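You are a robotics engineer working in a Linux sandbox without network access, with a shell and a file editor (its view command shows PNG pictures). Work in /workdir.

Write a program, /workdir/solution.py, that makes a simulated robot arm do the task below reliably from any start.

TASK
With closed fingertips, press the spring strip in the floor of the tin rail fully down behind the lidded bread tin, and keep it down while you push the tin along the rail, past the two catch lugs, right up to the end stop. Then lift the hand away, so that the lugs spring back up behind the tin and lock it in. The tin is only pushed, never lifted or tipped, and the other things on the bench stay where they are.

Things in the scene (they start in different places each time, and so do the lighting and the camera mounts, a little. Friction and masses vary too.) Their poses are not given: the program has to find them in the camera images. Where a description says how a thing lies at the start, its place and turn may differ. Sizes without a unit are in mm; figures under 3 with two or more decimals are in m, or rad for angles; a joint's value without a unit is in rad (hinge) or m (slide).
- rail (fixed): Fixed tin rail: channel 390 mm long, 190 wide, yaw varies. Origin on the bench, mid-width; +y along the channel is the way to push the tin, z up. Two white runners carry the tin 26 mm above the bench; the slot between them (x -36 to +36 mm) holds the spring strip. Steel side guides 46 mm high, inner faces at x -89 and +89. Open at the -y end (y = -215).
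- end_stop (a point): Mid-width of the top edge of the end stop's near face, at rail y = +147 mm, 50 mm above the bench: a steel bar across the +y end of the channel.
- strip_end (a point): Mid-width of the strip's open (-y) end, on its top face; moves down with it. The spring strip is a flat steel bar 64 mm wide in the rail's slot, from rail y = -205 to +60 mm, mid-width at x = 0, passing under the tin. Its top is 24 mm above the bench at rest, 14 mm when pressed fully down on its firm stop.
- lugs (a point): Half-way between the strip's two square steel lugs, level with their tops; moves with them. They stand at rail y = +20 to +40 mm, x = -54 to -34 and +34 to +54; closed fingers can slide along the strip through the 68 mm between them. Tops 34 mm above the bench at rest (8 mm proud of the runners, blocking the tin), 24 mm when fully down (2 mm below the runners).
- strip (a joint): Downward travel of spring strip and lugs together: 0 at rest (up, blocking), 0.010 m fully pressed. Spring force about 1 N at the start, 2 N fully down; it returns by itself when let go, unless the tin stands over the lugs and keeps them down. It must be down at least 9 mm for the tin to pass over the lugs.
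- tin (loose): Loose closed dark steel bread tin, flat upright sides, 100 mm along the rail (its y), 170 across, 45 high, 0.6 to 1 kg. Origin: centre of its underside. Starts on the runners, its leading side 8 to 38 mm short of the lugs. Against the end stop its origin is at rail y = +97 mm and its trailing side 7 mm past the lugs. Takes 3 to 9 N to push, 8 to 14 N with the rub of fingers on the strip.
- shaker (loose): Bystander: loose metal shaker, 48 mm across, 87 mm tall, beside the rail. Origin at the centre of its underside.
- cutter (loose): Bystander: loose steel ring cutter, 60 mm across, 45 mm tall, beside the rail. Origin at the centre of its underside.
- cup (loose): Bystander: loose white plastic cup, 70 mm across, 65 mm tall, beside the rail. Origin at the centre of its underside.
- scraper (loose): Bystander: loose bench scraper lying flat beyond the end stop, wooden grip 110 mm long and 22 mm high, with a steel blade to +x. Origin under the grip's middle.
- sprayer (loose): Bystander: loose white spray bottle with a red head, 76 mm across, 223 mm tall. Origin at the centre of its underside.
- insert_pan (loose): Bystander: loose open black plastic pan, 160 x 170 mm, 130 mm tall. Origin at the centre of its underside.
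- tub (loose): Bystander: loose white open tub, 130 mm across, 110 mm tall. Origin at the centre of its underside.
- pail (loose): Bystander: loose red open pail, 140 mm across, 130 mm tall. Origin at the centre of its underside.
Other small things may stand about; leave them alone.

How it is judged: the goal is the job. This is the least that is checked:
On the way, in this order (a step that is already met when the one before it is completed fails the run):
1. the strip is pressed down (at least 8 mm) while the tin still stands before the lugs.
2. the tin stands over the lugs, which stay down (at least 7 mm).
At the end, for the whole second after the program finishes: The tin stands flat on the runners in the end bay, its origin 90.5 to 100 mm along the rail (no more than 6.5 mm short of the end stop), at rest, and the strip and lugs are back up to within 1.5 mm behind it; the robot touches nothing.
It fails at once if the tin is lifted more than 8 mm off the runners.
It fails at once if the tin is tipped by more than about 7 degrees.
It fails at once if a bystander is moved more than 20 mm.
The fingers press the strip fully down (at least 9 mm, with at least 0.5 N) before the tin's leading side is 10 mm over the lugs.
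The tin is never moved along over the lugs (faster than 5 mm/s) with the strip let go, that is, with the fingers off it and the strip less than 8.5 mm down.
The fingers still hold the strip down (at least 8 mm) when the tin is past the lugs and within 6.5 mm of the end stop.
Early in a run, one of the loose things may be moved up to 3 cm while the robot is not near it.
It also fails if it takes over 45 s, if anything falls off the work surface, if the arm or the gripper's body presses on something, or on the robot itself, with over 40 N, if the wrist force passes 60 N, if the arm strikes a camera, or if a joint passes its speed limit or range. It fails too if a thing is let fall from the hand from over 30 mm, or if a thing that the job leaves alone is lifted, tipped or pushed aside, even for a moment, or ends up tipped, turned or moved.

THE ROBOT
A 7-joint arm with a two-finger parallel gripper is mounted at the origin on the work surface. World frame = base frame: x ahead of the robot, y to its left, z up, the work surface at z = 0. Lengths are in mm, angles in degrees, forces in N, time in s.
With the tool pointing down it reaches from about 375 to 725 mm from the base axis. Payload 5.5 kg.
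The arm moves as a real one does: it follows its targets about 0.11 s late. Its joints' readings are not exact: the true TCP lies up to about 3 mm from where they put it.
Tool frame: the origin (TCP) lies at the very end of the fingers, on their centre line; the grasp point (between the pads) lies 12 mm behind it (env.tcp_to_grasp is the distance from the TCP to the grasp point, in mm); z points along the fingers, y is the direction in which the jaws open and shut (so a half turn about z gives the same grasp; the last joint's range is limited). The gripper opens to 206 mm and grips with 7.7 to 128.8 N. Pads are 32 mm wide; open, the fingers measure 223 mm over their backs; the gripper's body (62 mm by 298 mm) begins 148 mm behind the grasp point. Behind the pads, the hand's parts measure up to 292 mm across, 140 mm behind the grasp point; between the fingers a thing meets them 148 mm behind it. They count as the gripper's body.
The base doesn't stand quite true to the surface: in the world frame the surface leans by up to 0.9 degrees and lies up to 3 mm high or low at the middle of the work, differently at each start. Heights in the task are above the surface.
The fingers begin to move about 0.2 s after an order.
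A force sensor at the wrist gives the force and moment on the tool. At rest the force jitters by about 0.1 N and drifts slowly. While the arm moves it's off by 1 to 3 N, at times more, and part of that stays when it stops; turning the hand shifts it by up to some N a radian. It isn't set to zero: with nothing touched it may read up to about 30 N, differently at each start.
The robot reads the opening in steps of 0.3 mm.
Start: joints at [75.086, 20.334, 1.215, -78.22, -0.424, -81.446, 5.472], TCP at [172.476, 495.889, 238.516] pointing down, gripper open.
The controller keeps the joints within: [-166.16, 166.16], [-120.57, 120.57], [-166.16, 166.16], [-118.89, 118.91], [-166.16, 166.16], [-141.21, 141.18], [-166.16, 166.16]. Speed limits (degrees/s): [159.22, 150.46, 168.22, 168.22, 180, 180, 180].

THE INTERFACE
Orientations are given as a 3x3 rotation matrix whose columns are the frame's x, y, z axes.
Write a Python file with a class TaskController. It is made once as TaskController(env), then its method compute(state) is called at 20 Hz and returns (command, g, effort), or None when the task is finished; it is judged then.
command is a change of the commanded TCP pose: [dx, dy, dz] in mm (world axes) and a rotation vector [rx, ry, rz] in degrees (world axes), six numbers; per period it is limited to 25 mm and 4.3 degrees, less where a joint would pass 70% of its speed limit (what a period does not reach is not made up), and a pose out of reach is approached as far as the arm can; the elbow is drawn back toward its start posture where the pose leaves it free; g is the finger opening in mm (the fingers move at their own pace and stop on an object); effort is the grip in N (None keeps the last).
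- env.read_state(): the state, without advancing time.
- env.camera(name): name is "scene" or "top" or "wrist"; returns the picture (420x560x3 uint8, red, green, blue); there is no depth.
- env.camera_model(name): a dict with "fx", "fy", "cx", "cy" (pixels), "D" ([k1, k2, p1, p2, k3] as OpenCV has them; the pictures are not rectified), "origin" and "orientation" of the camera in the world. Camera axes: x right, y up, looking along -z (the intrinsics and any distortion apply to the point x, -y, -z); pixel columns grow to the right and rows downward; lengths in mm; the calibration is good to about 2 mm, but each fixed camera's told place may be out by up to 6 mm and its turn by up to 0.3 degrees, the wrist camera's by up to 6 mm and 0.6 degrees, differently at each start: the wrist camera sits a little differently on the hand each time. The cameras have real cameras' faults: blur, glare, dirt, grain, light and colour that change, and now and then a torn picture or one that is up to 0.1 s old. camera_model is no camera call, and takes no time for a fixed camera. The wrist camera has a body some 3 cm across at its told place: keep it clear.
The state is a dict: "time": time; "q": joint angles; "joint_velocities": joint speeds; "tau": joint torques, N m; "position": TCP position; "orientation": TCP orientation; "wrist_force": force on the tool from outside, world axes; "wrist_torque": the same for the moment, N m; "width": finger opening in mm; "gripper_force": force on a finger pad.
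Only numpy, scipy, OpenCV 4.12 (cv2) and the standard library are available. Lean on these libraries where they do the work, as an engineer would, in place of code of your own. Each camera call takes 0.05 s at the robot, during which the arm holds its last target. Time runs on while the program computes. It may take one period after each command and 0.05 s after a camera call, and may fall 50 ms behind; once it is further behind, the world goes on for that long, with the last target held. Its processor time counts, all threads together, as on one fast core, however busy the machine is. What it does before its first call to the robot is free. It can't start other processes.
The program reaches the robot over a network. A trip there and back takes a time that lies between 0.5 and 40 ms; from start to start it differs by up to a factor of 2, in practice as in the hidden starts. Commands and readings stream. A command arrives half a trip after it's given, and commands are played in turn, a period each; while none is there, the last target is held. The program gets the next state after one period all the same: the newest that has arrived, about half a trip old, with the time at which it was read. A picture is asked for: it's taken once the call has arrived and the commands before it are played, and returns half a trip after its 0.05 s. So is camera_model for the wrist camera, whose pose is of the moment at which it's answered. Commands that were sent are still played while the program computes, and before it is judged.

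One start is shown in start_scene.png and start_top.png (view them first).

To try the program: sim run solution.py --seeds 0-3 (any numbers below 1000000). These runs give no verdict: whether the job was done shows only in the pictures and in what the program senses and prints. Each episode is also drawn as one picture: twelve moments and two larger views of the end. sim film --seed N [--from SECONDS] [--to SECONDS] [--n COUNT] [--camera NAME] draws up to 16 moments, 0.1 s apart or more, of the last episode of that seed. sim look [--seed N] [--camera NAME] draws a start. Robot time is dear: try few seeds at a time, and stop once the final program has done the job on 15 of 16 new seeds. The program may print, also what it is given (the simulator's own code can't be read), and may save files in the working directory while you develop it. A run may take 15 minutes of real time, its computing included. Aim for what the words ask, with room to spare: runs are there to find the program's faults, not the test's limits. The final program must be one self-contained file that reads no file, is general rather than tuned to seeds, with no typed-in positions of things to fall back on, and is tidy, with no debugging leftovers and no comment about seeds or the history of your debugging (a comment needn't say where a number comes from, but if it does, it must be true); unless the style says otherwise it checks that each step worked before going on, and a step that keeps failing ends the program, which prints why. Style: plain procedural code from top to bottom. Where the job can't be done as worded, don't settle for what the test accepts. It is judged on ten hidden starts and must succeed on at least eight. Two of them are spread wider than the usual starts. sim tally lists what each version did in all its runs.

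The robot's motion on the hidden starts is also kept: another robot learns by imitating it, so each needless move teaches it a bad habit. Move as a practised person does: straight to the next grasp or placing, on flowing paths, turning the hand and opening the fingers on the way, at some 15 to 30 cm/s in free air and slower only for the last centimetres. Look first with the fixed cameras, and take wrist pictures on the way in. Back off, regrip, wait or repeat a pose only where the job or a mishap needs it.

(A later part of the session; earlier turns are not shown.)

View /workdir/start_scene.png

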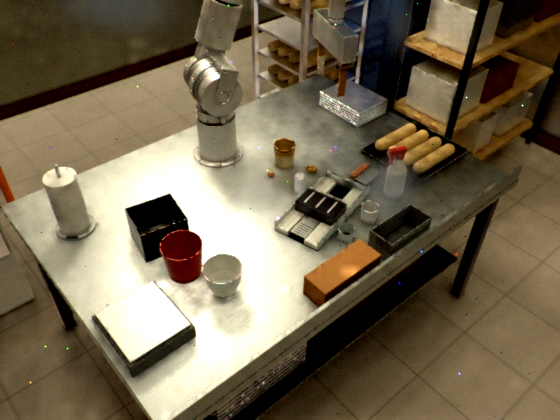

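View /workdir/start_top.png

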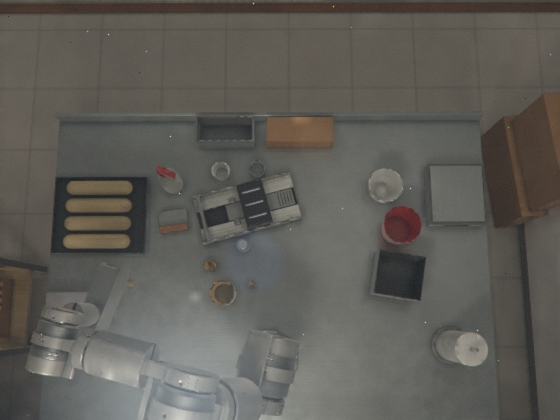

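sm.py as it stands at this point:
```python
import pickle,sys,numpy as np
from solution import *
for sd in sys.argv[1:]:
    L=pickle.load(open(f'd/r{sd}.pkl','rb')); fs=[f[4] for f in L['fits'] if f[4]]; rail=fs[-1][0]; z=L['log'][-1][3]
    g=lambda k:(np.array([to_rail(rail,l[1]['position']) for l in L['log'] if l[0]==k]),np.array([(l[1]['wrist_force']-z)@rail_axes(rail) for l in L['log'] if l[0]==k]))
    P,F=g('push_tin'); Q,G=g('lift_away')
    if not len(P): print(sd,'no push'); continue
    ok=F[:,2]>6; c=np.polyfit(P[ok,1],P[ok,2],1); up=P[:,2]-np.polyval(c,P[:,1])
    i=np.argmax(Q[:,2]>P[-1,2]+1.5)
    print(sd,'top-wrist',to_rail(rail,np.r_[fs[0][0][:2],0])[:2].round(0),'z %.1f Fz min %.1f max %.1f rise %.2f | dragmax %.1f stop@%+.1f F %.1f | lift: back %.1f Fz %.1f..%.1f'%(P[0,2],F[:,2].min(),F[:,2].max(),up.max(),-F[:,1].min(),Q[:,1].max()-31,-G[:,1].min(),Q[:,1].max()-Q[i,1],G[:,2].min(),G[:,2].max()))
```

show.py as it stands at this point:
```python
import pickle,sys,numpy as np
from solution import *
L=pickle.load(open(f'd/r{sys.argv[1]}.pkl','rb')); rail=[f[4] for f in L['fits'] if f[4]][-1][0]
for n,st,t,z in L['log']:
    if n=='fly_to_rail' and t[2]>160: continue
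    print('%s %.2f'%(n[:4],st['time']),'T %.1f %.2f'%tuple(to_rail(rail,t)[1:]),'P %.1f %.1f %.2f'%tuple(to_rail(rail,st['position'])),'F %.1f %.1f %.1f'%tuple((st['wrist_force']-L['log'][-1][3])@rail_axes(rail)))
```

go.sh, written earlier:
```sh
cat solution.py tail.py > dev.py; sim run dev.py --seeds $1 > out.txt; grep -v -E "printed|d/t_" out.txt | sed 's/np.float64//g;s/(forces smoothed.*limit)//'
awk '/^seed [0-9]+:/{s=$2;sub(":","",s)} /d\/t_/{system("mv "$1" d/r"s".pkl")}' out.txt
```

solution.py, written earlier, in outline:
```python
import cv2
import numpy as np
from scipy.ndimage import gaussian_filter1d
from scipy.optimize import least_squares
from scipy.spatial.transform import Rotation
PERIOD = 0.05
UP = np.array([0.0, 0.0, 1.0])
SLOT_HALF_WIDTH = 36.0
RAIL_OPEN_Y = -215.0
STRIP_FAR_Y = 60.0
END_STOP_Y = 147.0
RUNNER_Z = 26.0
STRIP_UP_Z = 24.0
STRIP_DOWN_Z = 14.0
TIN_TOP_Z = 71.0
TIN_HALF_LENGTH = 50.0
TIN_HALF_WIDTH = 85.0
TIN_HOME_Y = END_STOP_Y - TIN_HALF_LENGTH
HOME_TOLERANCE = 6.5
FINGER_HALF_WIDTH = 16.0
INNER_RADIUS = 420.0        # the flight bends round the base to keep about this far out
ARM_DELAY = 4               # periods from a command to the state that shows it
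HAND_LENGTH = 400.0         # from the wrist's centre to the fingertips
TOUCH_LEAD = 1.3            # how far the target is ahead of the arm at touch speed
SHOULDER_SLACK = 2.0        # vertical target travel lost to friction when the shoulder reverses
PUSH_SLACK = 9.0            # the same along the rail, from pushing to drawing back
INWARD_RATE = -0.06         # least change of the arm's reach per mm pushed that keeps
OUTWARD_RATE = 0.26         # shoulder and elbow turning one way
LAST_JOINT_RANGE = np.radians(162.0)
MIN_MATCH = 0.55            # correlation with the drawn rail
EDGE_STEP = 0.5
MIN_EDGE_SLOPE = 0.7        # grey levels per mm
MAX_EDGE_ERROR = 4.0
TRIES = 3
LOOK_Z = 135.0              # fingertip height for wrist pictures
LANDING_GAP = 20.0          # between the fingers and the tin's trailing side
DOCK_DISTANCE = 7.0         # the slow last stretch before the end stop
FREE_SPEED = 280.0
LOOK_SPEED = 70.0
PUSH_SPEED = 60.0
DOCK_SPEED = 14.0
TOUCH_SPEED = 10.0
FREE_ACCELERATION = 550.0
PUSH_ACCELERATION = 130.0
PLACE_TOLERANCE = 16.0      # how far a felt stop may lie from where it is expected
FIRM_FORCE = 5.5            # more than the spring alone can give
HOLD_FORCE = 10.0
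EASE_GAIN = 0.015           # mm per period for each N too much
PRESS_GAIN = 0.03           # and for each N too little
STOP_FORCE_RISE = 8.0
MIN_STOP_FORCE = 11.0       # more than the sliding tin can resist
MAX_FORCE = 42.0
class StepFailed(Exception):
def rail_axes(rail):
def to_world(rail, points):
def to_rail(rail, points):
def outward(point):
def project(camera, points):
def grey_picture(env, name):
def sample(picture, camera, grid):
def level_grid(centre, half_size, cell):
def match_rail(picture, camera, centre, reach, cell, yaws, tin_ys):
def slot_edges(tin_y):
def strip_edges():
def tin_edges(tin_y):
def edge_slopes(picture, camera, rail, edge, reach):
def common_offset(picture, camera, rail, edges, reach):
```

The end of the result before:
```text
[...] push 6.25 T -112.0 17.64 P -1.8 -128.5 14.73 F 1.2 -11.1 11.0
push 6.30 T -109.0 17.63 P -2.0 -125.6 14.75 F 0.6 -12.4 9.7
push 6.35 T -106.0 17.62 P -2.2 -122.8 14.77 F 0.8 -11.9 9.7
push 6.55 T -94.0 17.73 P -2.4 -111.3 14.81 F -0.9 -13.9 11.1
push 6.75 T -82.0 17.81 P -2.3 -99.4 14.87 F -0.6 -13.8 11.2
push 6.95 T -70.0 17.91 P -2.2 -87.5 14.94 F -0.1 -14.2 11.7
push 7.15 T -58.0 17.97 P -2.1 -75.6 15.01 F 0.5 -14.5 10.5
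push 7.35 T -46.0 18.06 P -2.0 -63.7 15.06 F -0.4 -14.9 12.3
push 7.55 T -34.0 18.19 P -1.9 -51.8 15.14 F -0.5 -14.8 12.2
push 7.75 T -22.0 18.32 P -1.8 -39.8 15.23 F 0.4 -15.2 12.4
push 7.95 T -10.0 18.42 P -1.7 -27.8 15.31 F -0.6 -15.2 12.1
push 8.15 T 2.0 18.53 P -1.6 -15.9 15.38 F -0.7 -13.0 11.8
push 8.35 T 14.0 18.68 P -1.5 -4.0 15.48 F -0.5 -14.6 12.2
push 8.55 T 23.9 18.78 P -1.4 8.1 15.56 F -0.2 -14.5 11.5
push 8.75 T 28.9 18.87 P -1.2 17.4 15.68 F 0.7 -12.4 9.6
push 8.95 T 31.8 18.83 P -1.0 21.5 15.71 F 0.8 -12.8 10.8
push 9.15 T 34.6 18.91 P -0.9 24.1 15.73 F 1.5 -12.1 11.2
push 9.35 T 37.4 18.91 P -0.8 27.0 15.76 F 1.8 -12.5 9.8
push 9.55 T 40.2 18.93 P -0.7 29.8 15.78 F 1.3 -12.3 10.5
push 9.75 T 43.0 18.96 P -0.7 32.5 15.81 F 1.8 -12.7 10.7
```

```bash
cd /workdir; bash go.sh 100-107; python3 sm.py $(seq 100 107)
cat > mont.py <<'E'
import pickle,cv2,numpy as np,sys
Ls=[pickle.load(open(f'd/r{s}.pkl','rb')) for s in sys.argv[1:]]
cv2.imwrite('a.png',np.vstack([np.hstack([L['pics'][0][120:300,160:380] for L in Ls])]+[np.hstack([L['pics'][k][:280,160:380] for L in Ls]) for k in (1,-1)]).astype('u1'))
E
python3 mont.py $(seq 100 107)
```

View /workdir/a.png

```text
seed 100: ran (12.44 s, 0.18 s of it while the program computed)
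  peaks : {'wrist_N': 25.9, 'joint_speed': 0.24}
    fit (array([545.4, -91.6]), (-15.35), (-50.5))
    fit (array([549.5, -87. ]), (-14.9), (-51.0))
    Done: the tin is seen -1.0 mm from its place at the end stop.
seed 101: ran (12.27 s, 0.17 s of it while the program computed)
  peaks : {'wrist_N': 34.28, 'joint_speed': 0.29}
    fit (array([489.1, -92.6]), (3.22), (-39.2))
    fit (array([487.5, -96.7]), (4.38), (-40.5))
    Done: the tin is seen +1.0 mm from its place at the end stop.
seed 102: ran (12.08 s, 0.17 s of it while the program computed)
  peaks : {'wrist_N': 23.98, 'joint_speed': 0.26}
    fit (array([551.8, -35.4]), (-6.99), (-54.4))
    fit (array([546.6, -42.5]), (-5.83), (-54.9))
    Done: the tin is seen -1.0 mm from its place at the end stop.
seed 103: ran (13.03 s, 0.17 s of it while the program computed)
  peaks : {'wrist_N': 24.33, 'joint_speed': 0.31}
    fit (array([ 499.4, -113.3]), (12.53), (-64.9))
    fit (array([ 501.4, -133.9]), (13.25), (-66.3))
    Done: the tin is seen +1.0 mm from its place at the end stop.
seed 104: ran (11.88 s, 0.17 s of it while the program computed)
  peaks : {'wrist_N': 33.2, 'joint_speed': 0.25}
    fit (array([580.4,  51.8]), (-12.87), (-46.0))
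    fit (array([590.7,  46.5]), (-11.97), (-46.6))
    Done: the tin is seen -1.0 mm from its place at the end stop.
seed 105: ran (11.62 s, 0.17 s of it while the program computed)
  peaks : {'wrist_N': 25.31, 'joint_speed': 0.28}
    fit (array([490.7,  36.3]), (-0.17), (-62.6))
    fit (array([482.7,  20.3]), (1.51), (-61.4))
    Done: the tin is seen +0.5 mm from its place at the end stop.
seed 106: ran (12.48 s, 0.18 s of it while the program computed)
  peaks : {'wrist_N': 24.83, 'joint_speed': 0.28}
    fit (array([558.9, -83. ]), (-1.37), (-64.8))
    fit (array([557.4, -83.2]), (-0.43), (-65.0))
    Done: the tin is seen +0.5 mm from its place at the end stop.
seed 107: ran (11.98 s, 0.18 s of it while the program computed)
  peaks : {'wrist_N': 32.53, 'joint_speed': 0.31}
    fit (array([505.5,  -2.7]), (8.34), (-65.5))
    fit (array([502.3,   8.9]), (9.93), (-67.6))
    Done: the tin is seen -1.5 mm from its place at the end stop.
8 run
100 top-wrist [-3. -6.] z 13.5 Fz min 6.7 max 25.2 rise 0.28 | dragmax 15.1 stop@+4.0 F 23.1 | lift: back 5.4 Fz -2.6..10.8
101 top-wrist [2. 4.] z 13.1 Fz min 6.8 max 25.2 rise 0.26 | dragmax 12.2 stop@+4.7 F 21.5 | lift: back 4.5 Fz -1.7..29.8
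102 top-wrist [4. 8.] z 11.5 Fz min 5.9 max 23.5 rise 0.22 | dragmax 18.9 stop@-2.4 F 24.0 | lift: back 5.9 Fz -2.6..10.6
103 top-wrist [ 3. 21.] z 11.7 Fz min 7.3 max 23.0 rise 0.19 | dragmax 13.3 stop@+5.0 F 27.3 | lift: back 4.4 Fz -1.8..9.3
104 top-wrist [-11.   3.] z 13.1 Fz min 5.8 max 30.1 rise 0.35 | dragmax 20.9 stop@+1.3 F 24.9 | lift: back 3.1 Fz -1.6..20.3
105 top-wrist [ 8. 16.] z 17.0 Fz min 4.0 max 22.4 rise 0.32 | dragmax 15.5 stop@+1.8 F 24.8 | lift: back 6.5 Fz -2.9..11.4
106 top-wrist [2. 0.] z 13.0 Fz min 8.2 max 23.1 rise 0.17 | dragmax 21.2 stop@+0.9 F 25.0 | lift: back 4.0 Fz -1.8..21.6
107 top-wrist [  1. -12.] z 14.0 Fz min 6.9 max 22.0 rise 0.20 | dragmax 15.6 stop@-1.6 F 24.7 | lift: back 4.6 Fz -2.7..28.6
```

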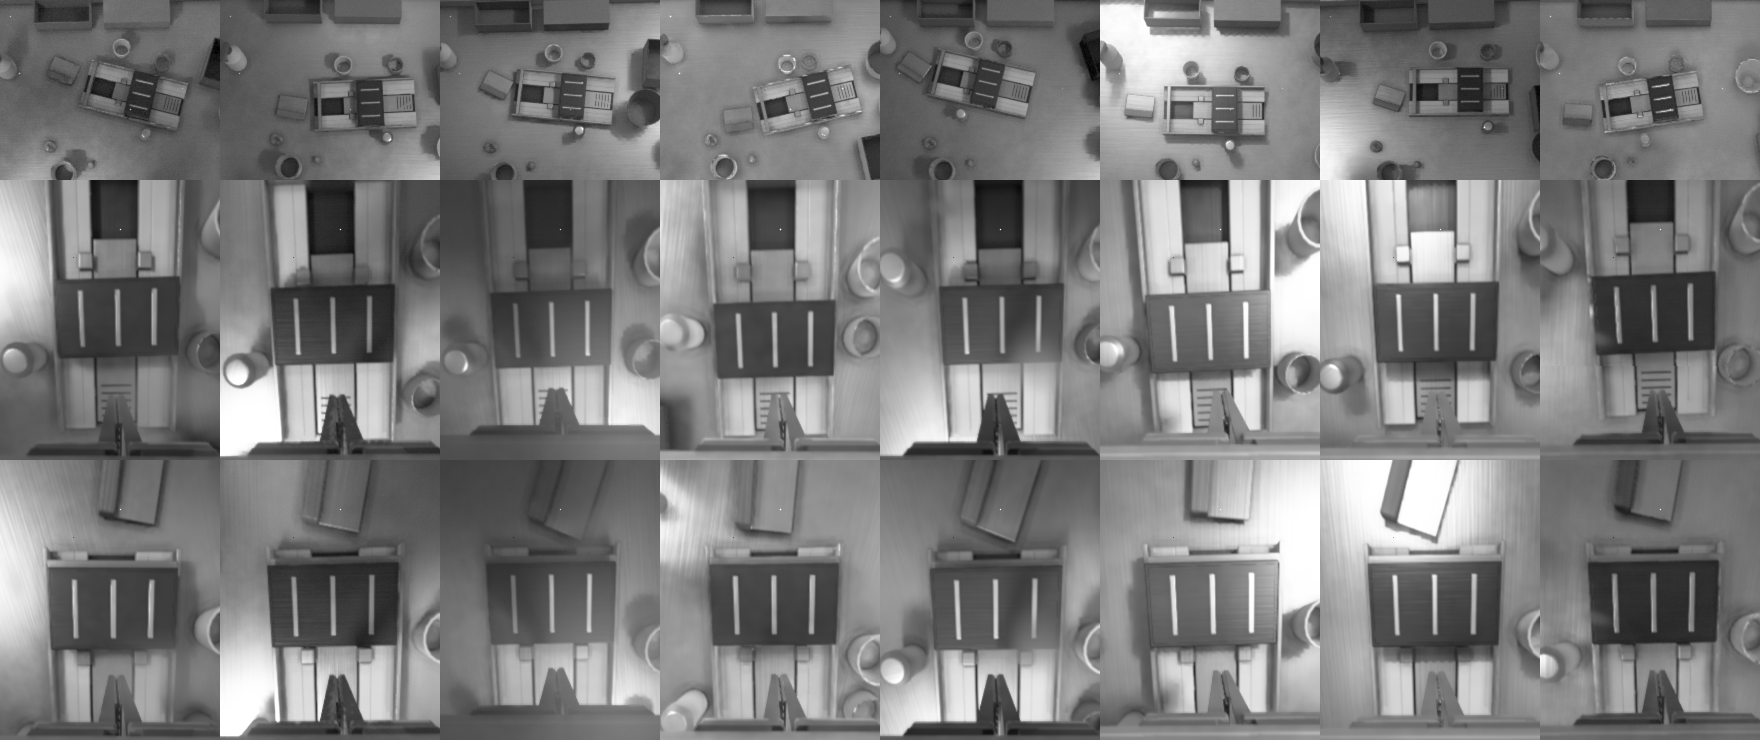

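```bash
cd /workdir; cat > st.py <<'E'
import pickle,glob
from solution import *
cv2.setNumThreads(1); rg=np.random.default_rng(0); bad=n=0
for f in sorted(glob.glob('d/r*.pkl')):
    p,c,r,t,o=pickle.load(open(f,'rb'))['fits'][-1]
    for k in range(40):
        d=rg.uniform(-1,1,4)*[22,25,.035,30]
        if abs(d[1]+d[3])>52: continue
        q=fit_rail(p,c,o[0]+rail_axes(o[0])@d[:3],o[1]+d[3]); n+=1
        if q is None or np.abs(q[0][:2]-o[0][:2]).max()>3 or abs(q[1]-o[1])>3 or abs(q[0][2]-o[0][2])>.02: bad+=1; print(f,d.round(2),q and (np.r_[q[0]-o[0],q[1]-o[1]]).round(3))
print('wrist',bad,n); bad=n=0
class E:
    def camera(s,n): return np.dstack([p]*3).astype('u1')
    def camera_model(s,n): return c2
S=[pickle.load(open(f,'rb'))['fits'][0][:2] for f in glob.glob('d/r1??.pkl')]+[(cv2.cvtColor(d['top'][1],7),d['top_m']) for d in [pickle.load(open(f,'rb')) for f in glob.glob('d/s*.pkl')]]
for p,c in S:
    c2=c; o=locate_rail(E())
    for k in range(10):
        new=np.r_[rg.uniform(400,680),rg.uniform(-250,250),rg.uniform(-.8,.8)]
        c2=dict(c,origin=to_world(new,to_rail(o[0],c['origin'])),orientation=rail_axes(new)@rail_axes(o[0]).T@c['orientation']); n+=1
        try: e=locate_rail(E())[0]-new
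        except StepFailed: e=np.ones(3)*99
        if (np.abs(e)>[3,3,.02]).any(): bad+=1; print(o,e)
print('top',bad,n)
E
python3 st.py; python3 show.py 101 | grep lift | head -12; sim film --seed 101 --from 9.7 --to 10.8 --n 12 --camera wrist
```

```text
d/r105.pkl [-15.89 -20.93  -0.   -11.38] [ 2.800e-02 -5.810e+00  3.000e-03  2.682e+00]
d/r105.pkl [-2.184e+01  8.400e-01 -1.000e-02  2.299e+01] [ 5.300e-02 -5.941e+00  1.000e-03  2.554e+00]
d/r105.pkl [-15.55  18.52   0.    27.38] [ 1.070e-01 -6.350e+00  2.000e-03  3.101e+00]
wrist 3 599
top 0 200
lift 9.87 T 40.4 14.72 P -2.7 35.7 12.22 F 0.0 -21.5 6.2
lift 9.92 T 37.4 14.72 P -2.7 35.7 12.23 F 1.0 -21.3 5.1
lift 9.97 T 34.4 14.72 P -2.7 35.6 12.23 F 1.0 -18.4 7.7
lift 10.02 T 31.3 16.26 P -2.7 35.5 12.20 F 0.7 -2.2 10.4
lift 10.07 T 28.0 19.69 P -2.8 35.2 12.07 F -0.2 16.0 18.0
lift 10.12 T 24.9 24.81 P -2.8 35.0 11.87 F -1.9 26.7 29.8
lift 10.17 T 22.2 31.52 P -3.0 33.9 12.45 F 1.2 2.3 1.4
lift 10.22 T 19.8 39.69 P -3.9 31.2 14.54 F 1.3 -0.1 -0.3
lift 10.27 T 18.0 49.26 P -5.1 28.4 18.53 F 1.3 0.4 -1.7
lift 10.32 T 16.5 60.18 P -5.6 25.5 24.93 F -0.1 -0.9 -1.5
lift 10.37 T 15.5 72.36 P -5.1 22.7 33.24 F 0.5 -1.0 -0.8
lift 10.42 T 14.9 84.25 P -4.3 20.5 43.05 F 1.3 -0.7 -0.3
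picture: /workdir/pics/part_1_101.png
```

View /workdir/pics/part_1_101.png

```bash
cd /workdir; sed -n '1,75p;/^# -* motion/,$p' solution.py
```

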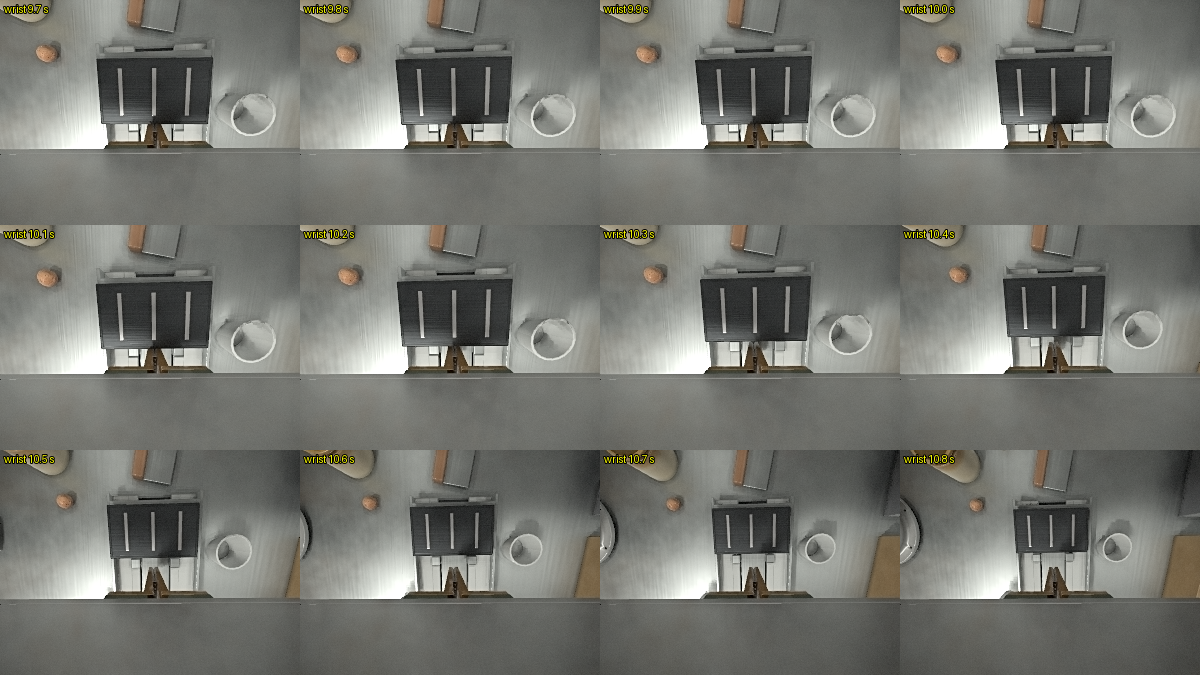

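```text
"""Press the rail's spring strip down, push the bread tin to the end stop, lift away.

The top camera finds the rail and one wrist picture on the way down corrects it.
The strip's firm stop and the end stop are found by touch.
Units: mm, N, s, rad. A rail pose is (x, y, yaw) in the world.
"""
import cv2
import numpy as np
from scipy.ndimage import gaussian_filter1d
from scipy.optimize import least_squares
from scipy.spatial.transform import Rotation

PERIOD = 0.05
UP = np.array([0.0, 0.0, 1.0])

# Rail and tin, in the rail's frame.
SLOT_HALF_WIDTH = 36.0
RAIL_OPEN_Y = -215.0
STRIP_FAR_Y = 60.0
END_STOP_Y = 147.0
RUNNER_Z = 26.0
STRIP_UP_Z = 24.0
STRIP_DOWN_Z = 14.0
TIN_TOP_Z = 71.0
TIN_HALF_LENGTH = 50.0
TIN_HALF_WIDTH = 85.0
TIN_HOME_Y = END_STOP_Y - TIN_HALF_LENGTH
HOME_TOLERANCE = 6.5

# Robot.
FINGER_HALF_WIDTH = 16.0
INNER_RADIUS = 420.0        # the flight bends round the base to keep about this far out
ARM_DELAY = 4               # periods from a command to the state that shows it
HAND_LENGTH = 400.0         # from the wrist's centre to the fingertips
TOUCH_LEAD = 1.3            # how far the target is ahead of the arm at touch speed
SHOULDER_SLACK = 2.0        # vertical target travel lost to friction when the shoulder reverses
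PUSH_SLACK = 9.0            # the same along the rail, from pushing to drawing back
INWARD_RATE = -0.06         # least change of the arm's reach per mm pushed that keeps
OUTWARD_RATE = 0.26         # shoulder and elbow turning one way
LAST_JOINT_RANGE = np.radians(162.0)

# Vision.
MIN_MATCH = 0.55            # correlation with the drawn rail
EDGE_STEP = 0.5
MIN_EDGE_SLOPE = 0.7        # grey levels per mm
MAX_EDGE_ERROR = 4.0
TRIES = 3

# Motion.
LOOK_Z = 135.0              # fingertip height for wrist pictures
LANDING_GAP = 20.0          # between the fingers and the tin's trailing side
DOCK_DISTANCE = 7.0         # the slow last stretch before the end stop
FREE_SPEED = 280.0
LOOK_SPEED = 70.0
PUSH_SPEED = 60.0
DOCK_SPEED = 14.0
TOUCH_SPEED = 10.0
FREE_ACCELERATION = 550.0
PUSH_ACCELERATION = 130.0
PLACE_TOLERANCE = 16.0      # how far a felt stop may lie from where it is expected

# Forces.
FIRM_FORCE = 5.5            # more than the spring alone can give
HOLD_FORCE = 10.0
EASE_GAIN = 0.015           # mm per period for each N too much
PRESS_GAIN = 0.03           # and for each N too little
STOP_FORCE_RISE = 8.0
MIN_STOP_FORCE = 11.0       # more than the sliding tin can resist
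MAX_FORCE = 42.0


class StepFailed(Exception):
    """A step did not work; the message says why."""


# ---------------------------------------------------------------- motion
# `arm` holds the latest state, the commanded position and the force sensor's zero.
# Functions that move the arm are generators: they yield one command per period.

def command(arm, shift, turn=(0.0, 0.0, 0.0)):
    """Move the target for one period, with the fingers closed."""
    arm["target"] = arm["target"] + shift
    yield np.r_[shift, np.degrees(turn)], 0.0, 40.0


def contact_force(arm):
    return arm["state"]["wrist_force"] - arm["force_zero"]


def follow(arm, path, first_speed, last_speed, turn=(0.0, 0.0, 0.0)):
    """Follow a dense path through free air, turning the hand by a rotation vector on the way.

    Returns the wrist forces read along it.
    """
    lengths = np.linalg.norm(np.diff(path, axis=0), axis=1)
    done = np.r_[0.0, np.cumsum(lengths)]
    speeds = np.sqrt(np.minimum(first_speed ** 2 + 2 * FREE_ACCELERATION * done,
                                last_speed ** 2 + 2 * FREE_ACCELERATION * (done[-1] - done)))
    speeds = np.minimum(speeds, FREE_SPEED)
    times = np.r_[0.0, np.cumsum(2 * lengths / (speeds[:-1] + speeds[1:]))]
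    stations = np.interp(np.linspace(0, times[-1], int(times[-1] / PERIOD) + 2), times, done)
    shares = np.diff(np.sin(np.pi / 2 * stations / done[-1]) ** 2)
    forces = [arm["state"]["wrist_force"]]
    for station, share in zip(stations[1:], shares):
        point = np.array([np.interp(station, done, column) for column in path.T])
        yield from command(arm, point - arm["target"], share * np.asarray(turn))
        forces.append(arm["state"]["wrist_force"])
        if forces[-1][2] - forces[0][2] > MAX_FORCE / 2:
            raise StepFailed("the hand met something in free air")
    return forces


# ---------------------------------------------------------------- the steps of the job

def locate_rail(env):
    """Find rail and tin in the top camera, anywhere in front of the robot."""
    camera = env.camera_model("top")
    for _ in range(TRIES):
        picture = grey_picture(env, "top")
        smooth = cv2.GaussianBlur(picture, None, 1.0)
        _, rail, _ = match_rail(smooth, camera, (500.0, 0.0), 360.0, 8.0,
                                np.radians(np.arange(-180, 180, 10)), [-60.0])
        score, rail, tin_y = match_rail(smooth, camera, rail[:2], 54.0, 6.0,
                                        rail[2] + np.radians([-7.0, -3.5, 0.0, 3.5, 7.0]),
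                                        np.arange(-105.0, -29.0, 15.0))
        found = fit_rail(picture, camera, rail, tin_y) if score > MIN_MATCH else None
        if found:
            return found
    raise StepFailed("the top camera does not show the rail with the tin before the lugs")


def landing_point(rail, tin_y, height):
    """Fingertip position over the strip, just behind the tin."""
    return to_world(rail, [0.0, tin_y - TIN_HALF_LENGTH - LANDING_GAP - FINGER_HALF_WIDTH, height])


def fly_to_rail(arm, rail, tin_y):
    """Curve down to above the strip, turning the jaws across the rail, camera toward the tin."""
    start, goal = arm["target"], landing_point(rail, tin_y, LOOK_Z)
    middle = (start + goal) / 2
    bulge = outward(middle) * max(INNER_RADIUS - np.linalg.norm(middle[:2]), 0.0)
    s = np.linspace(0, 1, 300)
    across = (1 - (1 - s) ** 2)[:, None]
    path = start + across * (goal - start) + 4 * across * (1 - across) * bulge
    path[:, 2] = start[2] + s ** 2 * (goal[2] - start[2])

    sideways, forward, _ = rail_axes(rail).T
    hand = np.column_stack([forward, sideways, -UP])
    turn = Rotation.from_matrix(hand @ arm["state"]["orientation"].T).as_rotvec()
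    sweep = np.arctan2(goal[1], goal[0]) - np.arctan2(start[1], start[0])
    if abs(np.radians(arm["state"]["q"][6]) + sweep - turn[2]) > LAST_JOINT_RANGE:
        raise StepFailed("the wrist cannot turn far enough to face along the rail")
    yield from follow(arm, path, 0.0, LOOK_SPEED, turn)


def look_again(env, rail, tin_y):
    """Correct rail and tin with the wrist camera; the tin may have been moved meanwhile."""
    for _ in range(TRIES):
        found = fit_rail(grey_picture(env, "wrist"), env.camera_model("wrist"), rail, tin_y)
        if found:
            return found
    raise StepFailed("the wrist camera does not show rail and tin where they were expected")


def press_strip(arm, rail, tin_y):
    """Come down behind the tin and press until the strip lies on its firm stop."""
    start, goal = arm["target"], landing_point(rail, tin_y, STRIP_UP_Z)
    s = np.linspace(0, 1, 100)
    # The sideways correction ends half-way down, while still above the lid.
    path = start + np.sin(np.pi * np.minimum(s, 0.5))[:, None] ** 2 * (goal - start)
    path[:, 2] = start[2] + s * (goal[2] - start[2])
    forces = yield from follow(arm, path, LOOK_SPEED, TOUCH_SPEED)
    arm["force_zero"] = np.median(forces, axis=0)

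    while contact_force(arm)[2] < FIRM_FORCE:
        if arm["target"][2] < STRIP_DOWN_Z - PLACE_TOLERANCE:
            raise StepFailed("no firm stop was felt under the strip")
        yield from command(arm, -TOUCH_SPEED * PERIOD * UP)
    if arm["state"]["position"][2] > STRIP_UP_Z:
        raise StepFailed("the fingers were stopped too high for the strip to be down")


def push_tin(arm, rail):
    """Slide along the pressed strip, pushing the tin; return whether the end stop was felt.

    A joint that reverses sticks for a moment, which would lift the fingers off the strip.
    So where needed the hand leans a few degrees, to keep the arm only folding or only unfolding.
    """
    forward = rail_axes(rail)[:, 1]
    final_y = TIN_HOME_Y - TIN_HALF_LENGTH - FINGER_HALF_WIDTH
    middle = (arm["target"] + to_world(rail, [0.0, final_y, 0.0])) / 2
    folding = outward(middle) @ forward < (INWARD_RATE + OUTWARD_RATE) / 2
    # Take back the target's lead from the descent before it turns into force.
    yield from command(arm, (TOUCH_LEAD + (SHOULDER_SLACK if folding else 0.0)) * UP)

    pressed_at = arm["state"]["position"]
    speeds, pushes = [0.0], []
    while True:
        to_go = final_y - to_rail(rail, arm["state"]["position"])[1]
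        force = contact_force(arm)
        pushes.append(-force @ forward - force[2])      # the rub is about as large as the press
        stop_force = max(np.median(pushes[-40:]) + STOP_FORCE_RISE, MIN_STOP_FORCE)
        if to_go < PLACE_TOLERANCE and pushes[-1] > stop_force:
            return True
        if to_go < -PLACE_TOLERANCE or np.linalg.norm(force) > MAX_FORCE:
            return False

        braking_room = max(to_go - sum(speeds[-ARM_DELAY:]) * PERIOD - DOCK_DISTANCE, 0.0)
        speeds.append(min(speeds[-1] + PUSH_ACCELERATION * PERIOD,
                          np.sqrt(DOCK_SPEED ** 2 + 2 * PUSH_ACCELERATION * braking_room),
                          np.interp(force[2], [0.0, FIRM_FORCE], [DOCK_SPEED, PUSH_SPEED])))
        step = speeds[-1] * PERIOD

        excess = force[2] - HOLD_FORCE
        rise = np.clip(excess * (EASE_GAIN if excess > 0 else PRESS_GAIN), -0.3, 0.3)
        if not folding and (arm["state"]["position"] - pressed_at) @ forward < 5.0:
            rise = min(rise, 0.0)       # an elbow that begins to unfold eases the press by itself

        out = outward(arm["target"])
        rate = out @ forward
        wanted_rate = min(rate, INWARD_RATE) if folding else max(rate, OUTWARD_RATE)
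        lean = (wanted_rate - rate) * step / HAND_LENGTH * np.sign(np.cross(UP, out) @ forward)
        yield from command(arm, step * forward + rise * UP, lean * forward)


def lift_away(arm, rail):
    """Ease off the tin, so that the fingers cannot drag it up, and rise clear."""
    back = -rail_axes(rail)[:, 1]
    for _ in range(3):
        yield from command(arm, PUSH_SLACK / 3 * back)
    s = np.linspace(0, 1, 100)[:, None]
    rise = (LOOK_Z - arm["target"][2]) * UP
    path = arm["target"] + (1 - (1 - s) ** 3) * LANDING_GAP * back + s ** 1.5 * rise
    yield from follow(arm, path, PUSH_SPEED, 0.0)


def look_at_tin(env, rail, expected_y):
    """The tin's place along the rail; a picture that surprises is taken again."""
    for _ in range(TRIES):
        picture, camera = grey_picture(env, "wrist"), env.camera_model("wrist")
        offset = common_offset(picture, camera, rail, tin_edges(expected_y), 40.0)
        if abs(offset) <= HOME_TOLERANCE:
            break
    return expected_y + offset


def lock_tin_in(env, arm, rail, tin_y):
    """Press, push and lift away; once more if the tin has not reached the end stop."""
    for _ in range(2):
        try:
            yield from press_strip(arm, rail, tin_y)
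        except StepFailed:
            yield from lift_away(arm, rail)
            raise
        felt_stop = yield from push_tin(arm, rail)
        pushed_to = to_rail(rail, arm["state"]["position"])[1] + FINGER_HALF_WIDTH + TIN_HALF_LENGTH
        yield from lift_away(arm, rail)
        tin_y = look_at_tin(env, rail, TIN_HOME_Y if felt_stop else pushed_to)
        if tin_y >= TIN_HOME_Y - HOME_TOLERANCE:
            return tin_y
    raise StepFailed(f"the tin stays {TIN_HOME_Y - tin_y:.0f} mm short of the end stop")


def do_job(env, arm):
    try:
        rail, tin_y = locate_rail(env)
        yield from fly_to_rail(arm, rail, tin_y)
        rail, tin_y = look_again(env, rail, tin_y)
        tin_y = yield from lock_tin_in(env, arm, rail, tin_y)
        print(f"Done: the tin is seen {tin_y - TIN_HOME_Y:+.1f} mm from its place at the end stop.")
    except StepFailed as failure:
        print(f"Stopped: {failure}.")


class TaskController:
    def __init__(self, env):
        cv2.setNumThreads(1)
        state = env.read_state()
        self.arm = {"state": state, "target": state["position"], "force_zero": state["wrist_force"]}
        self.job = do_job(env, self.arm)

    def compute(self, state):
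        self.arm["state"] = state
        return next(self.job, None)
```

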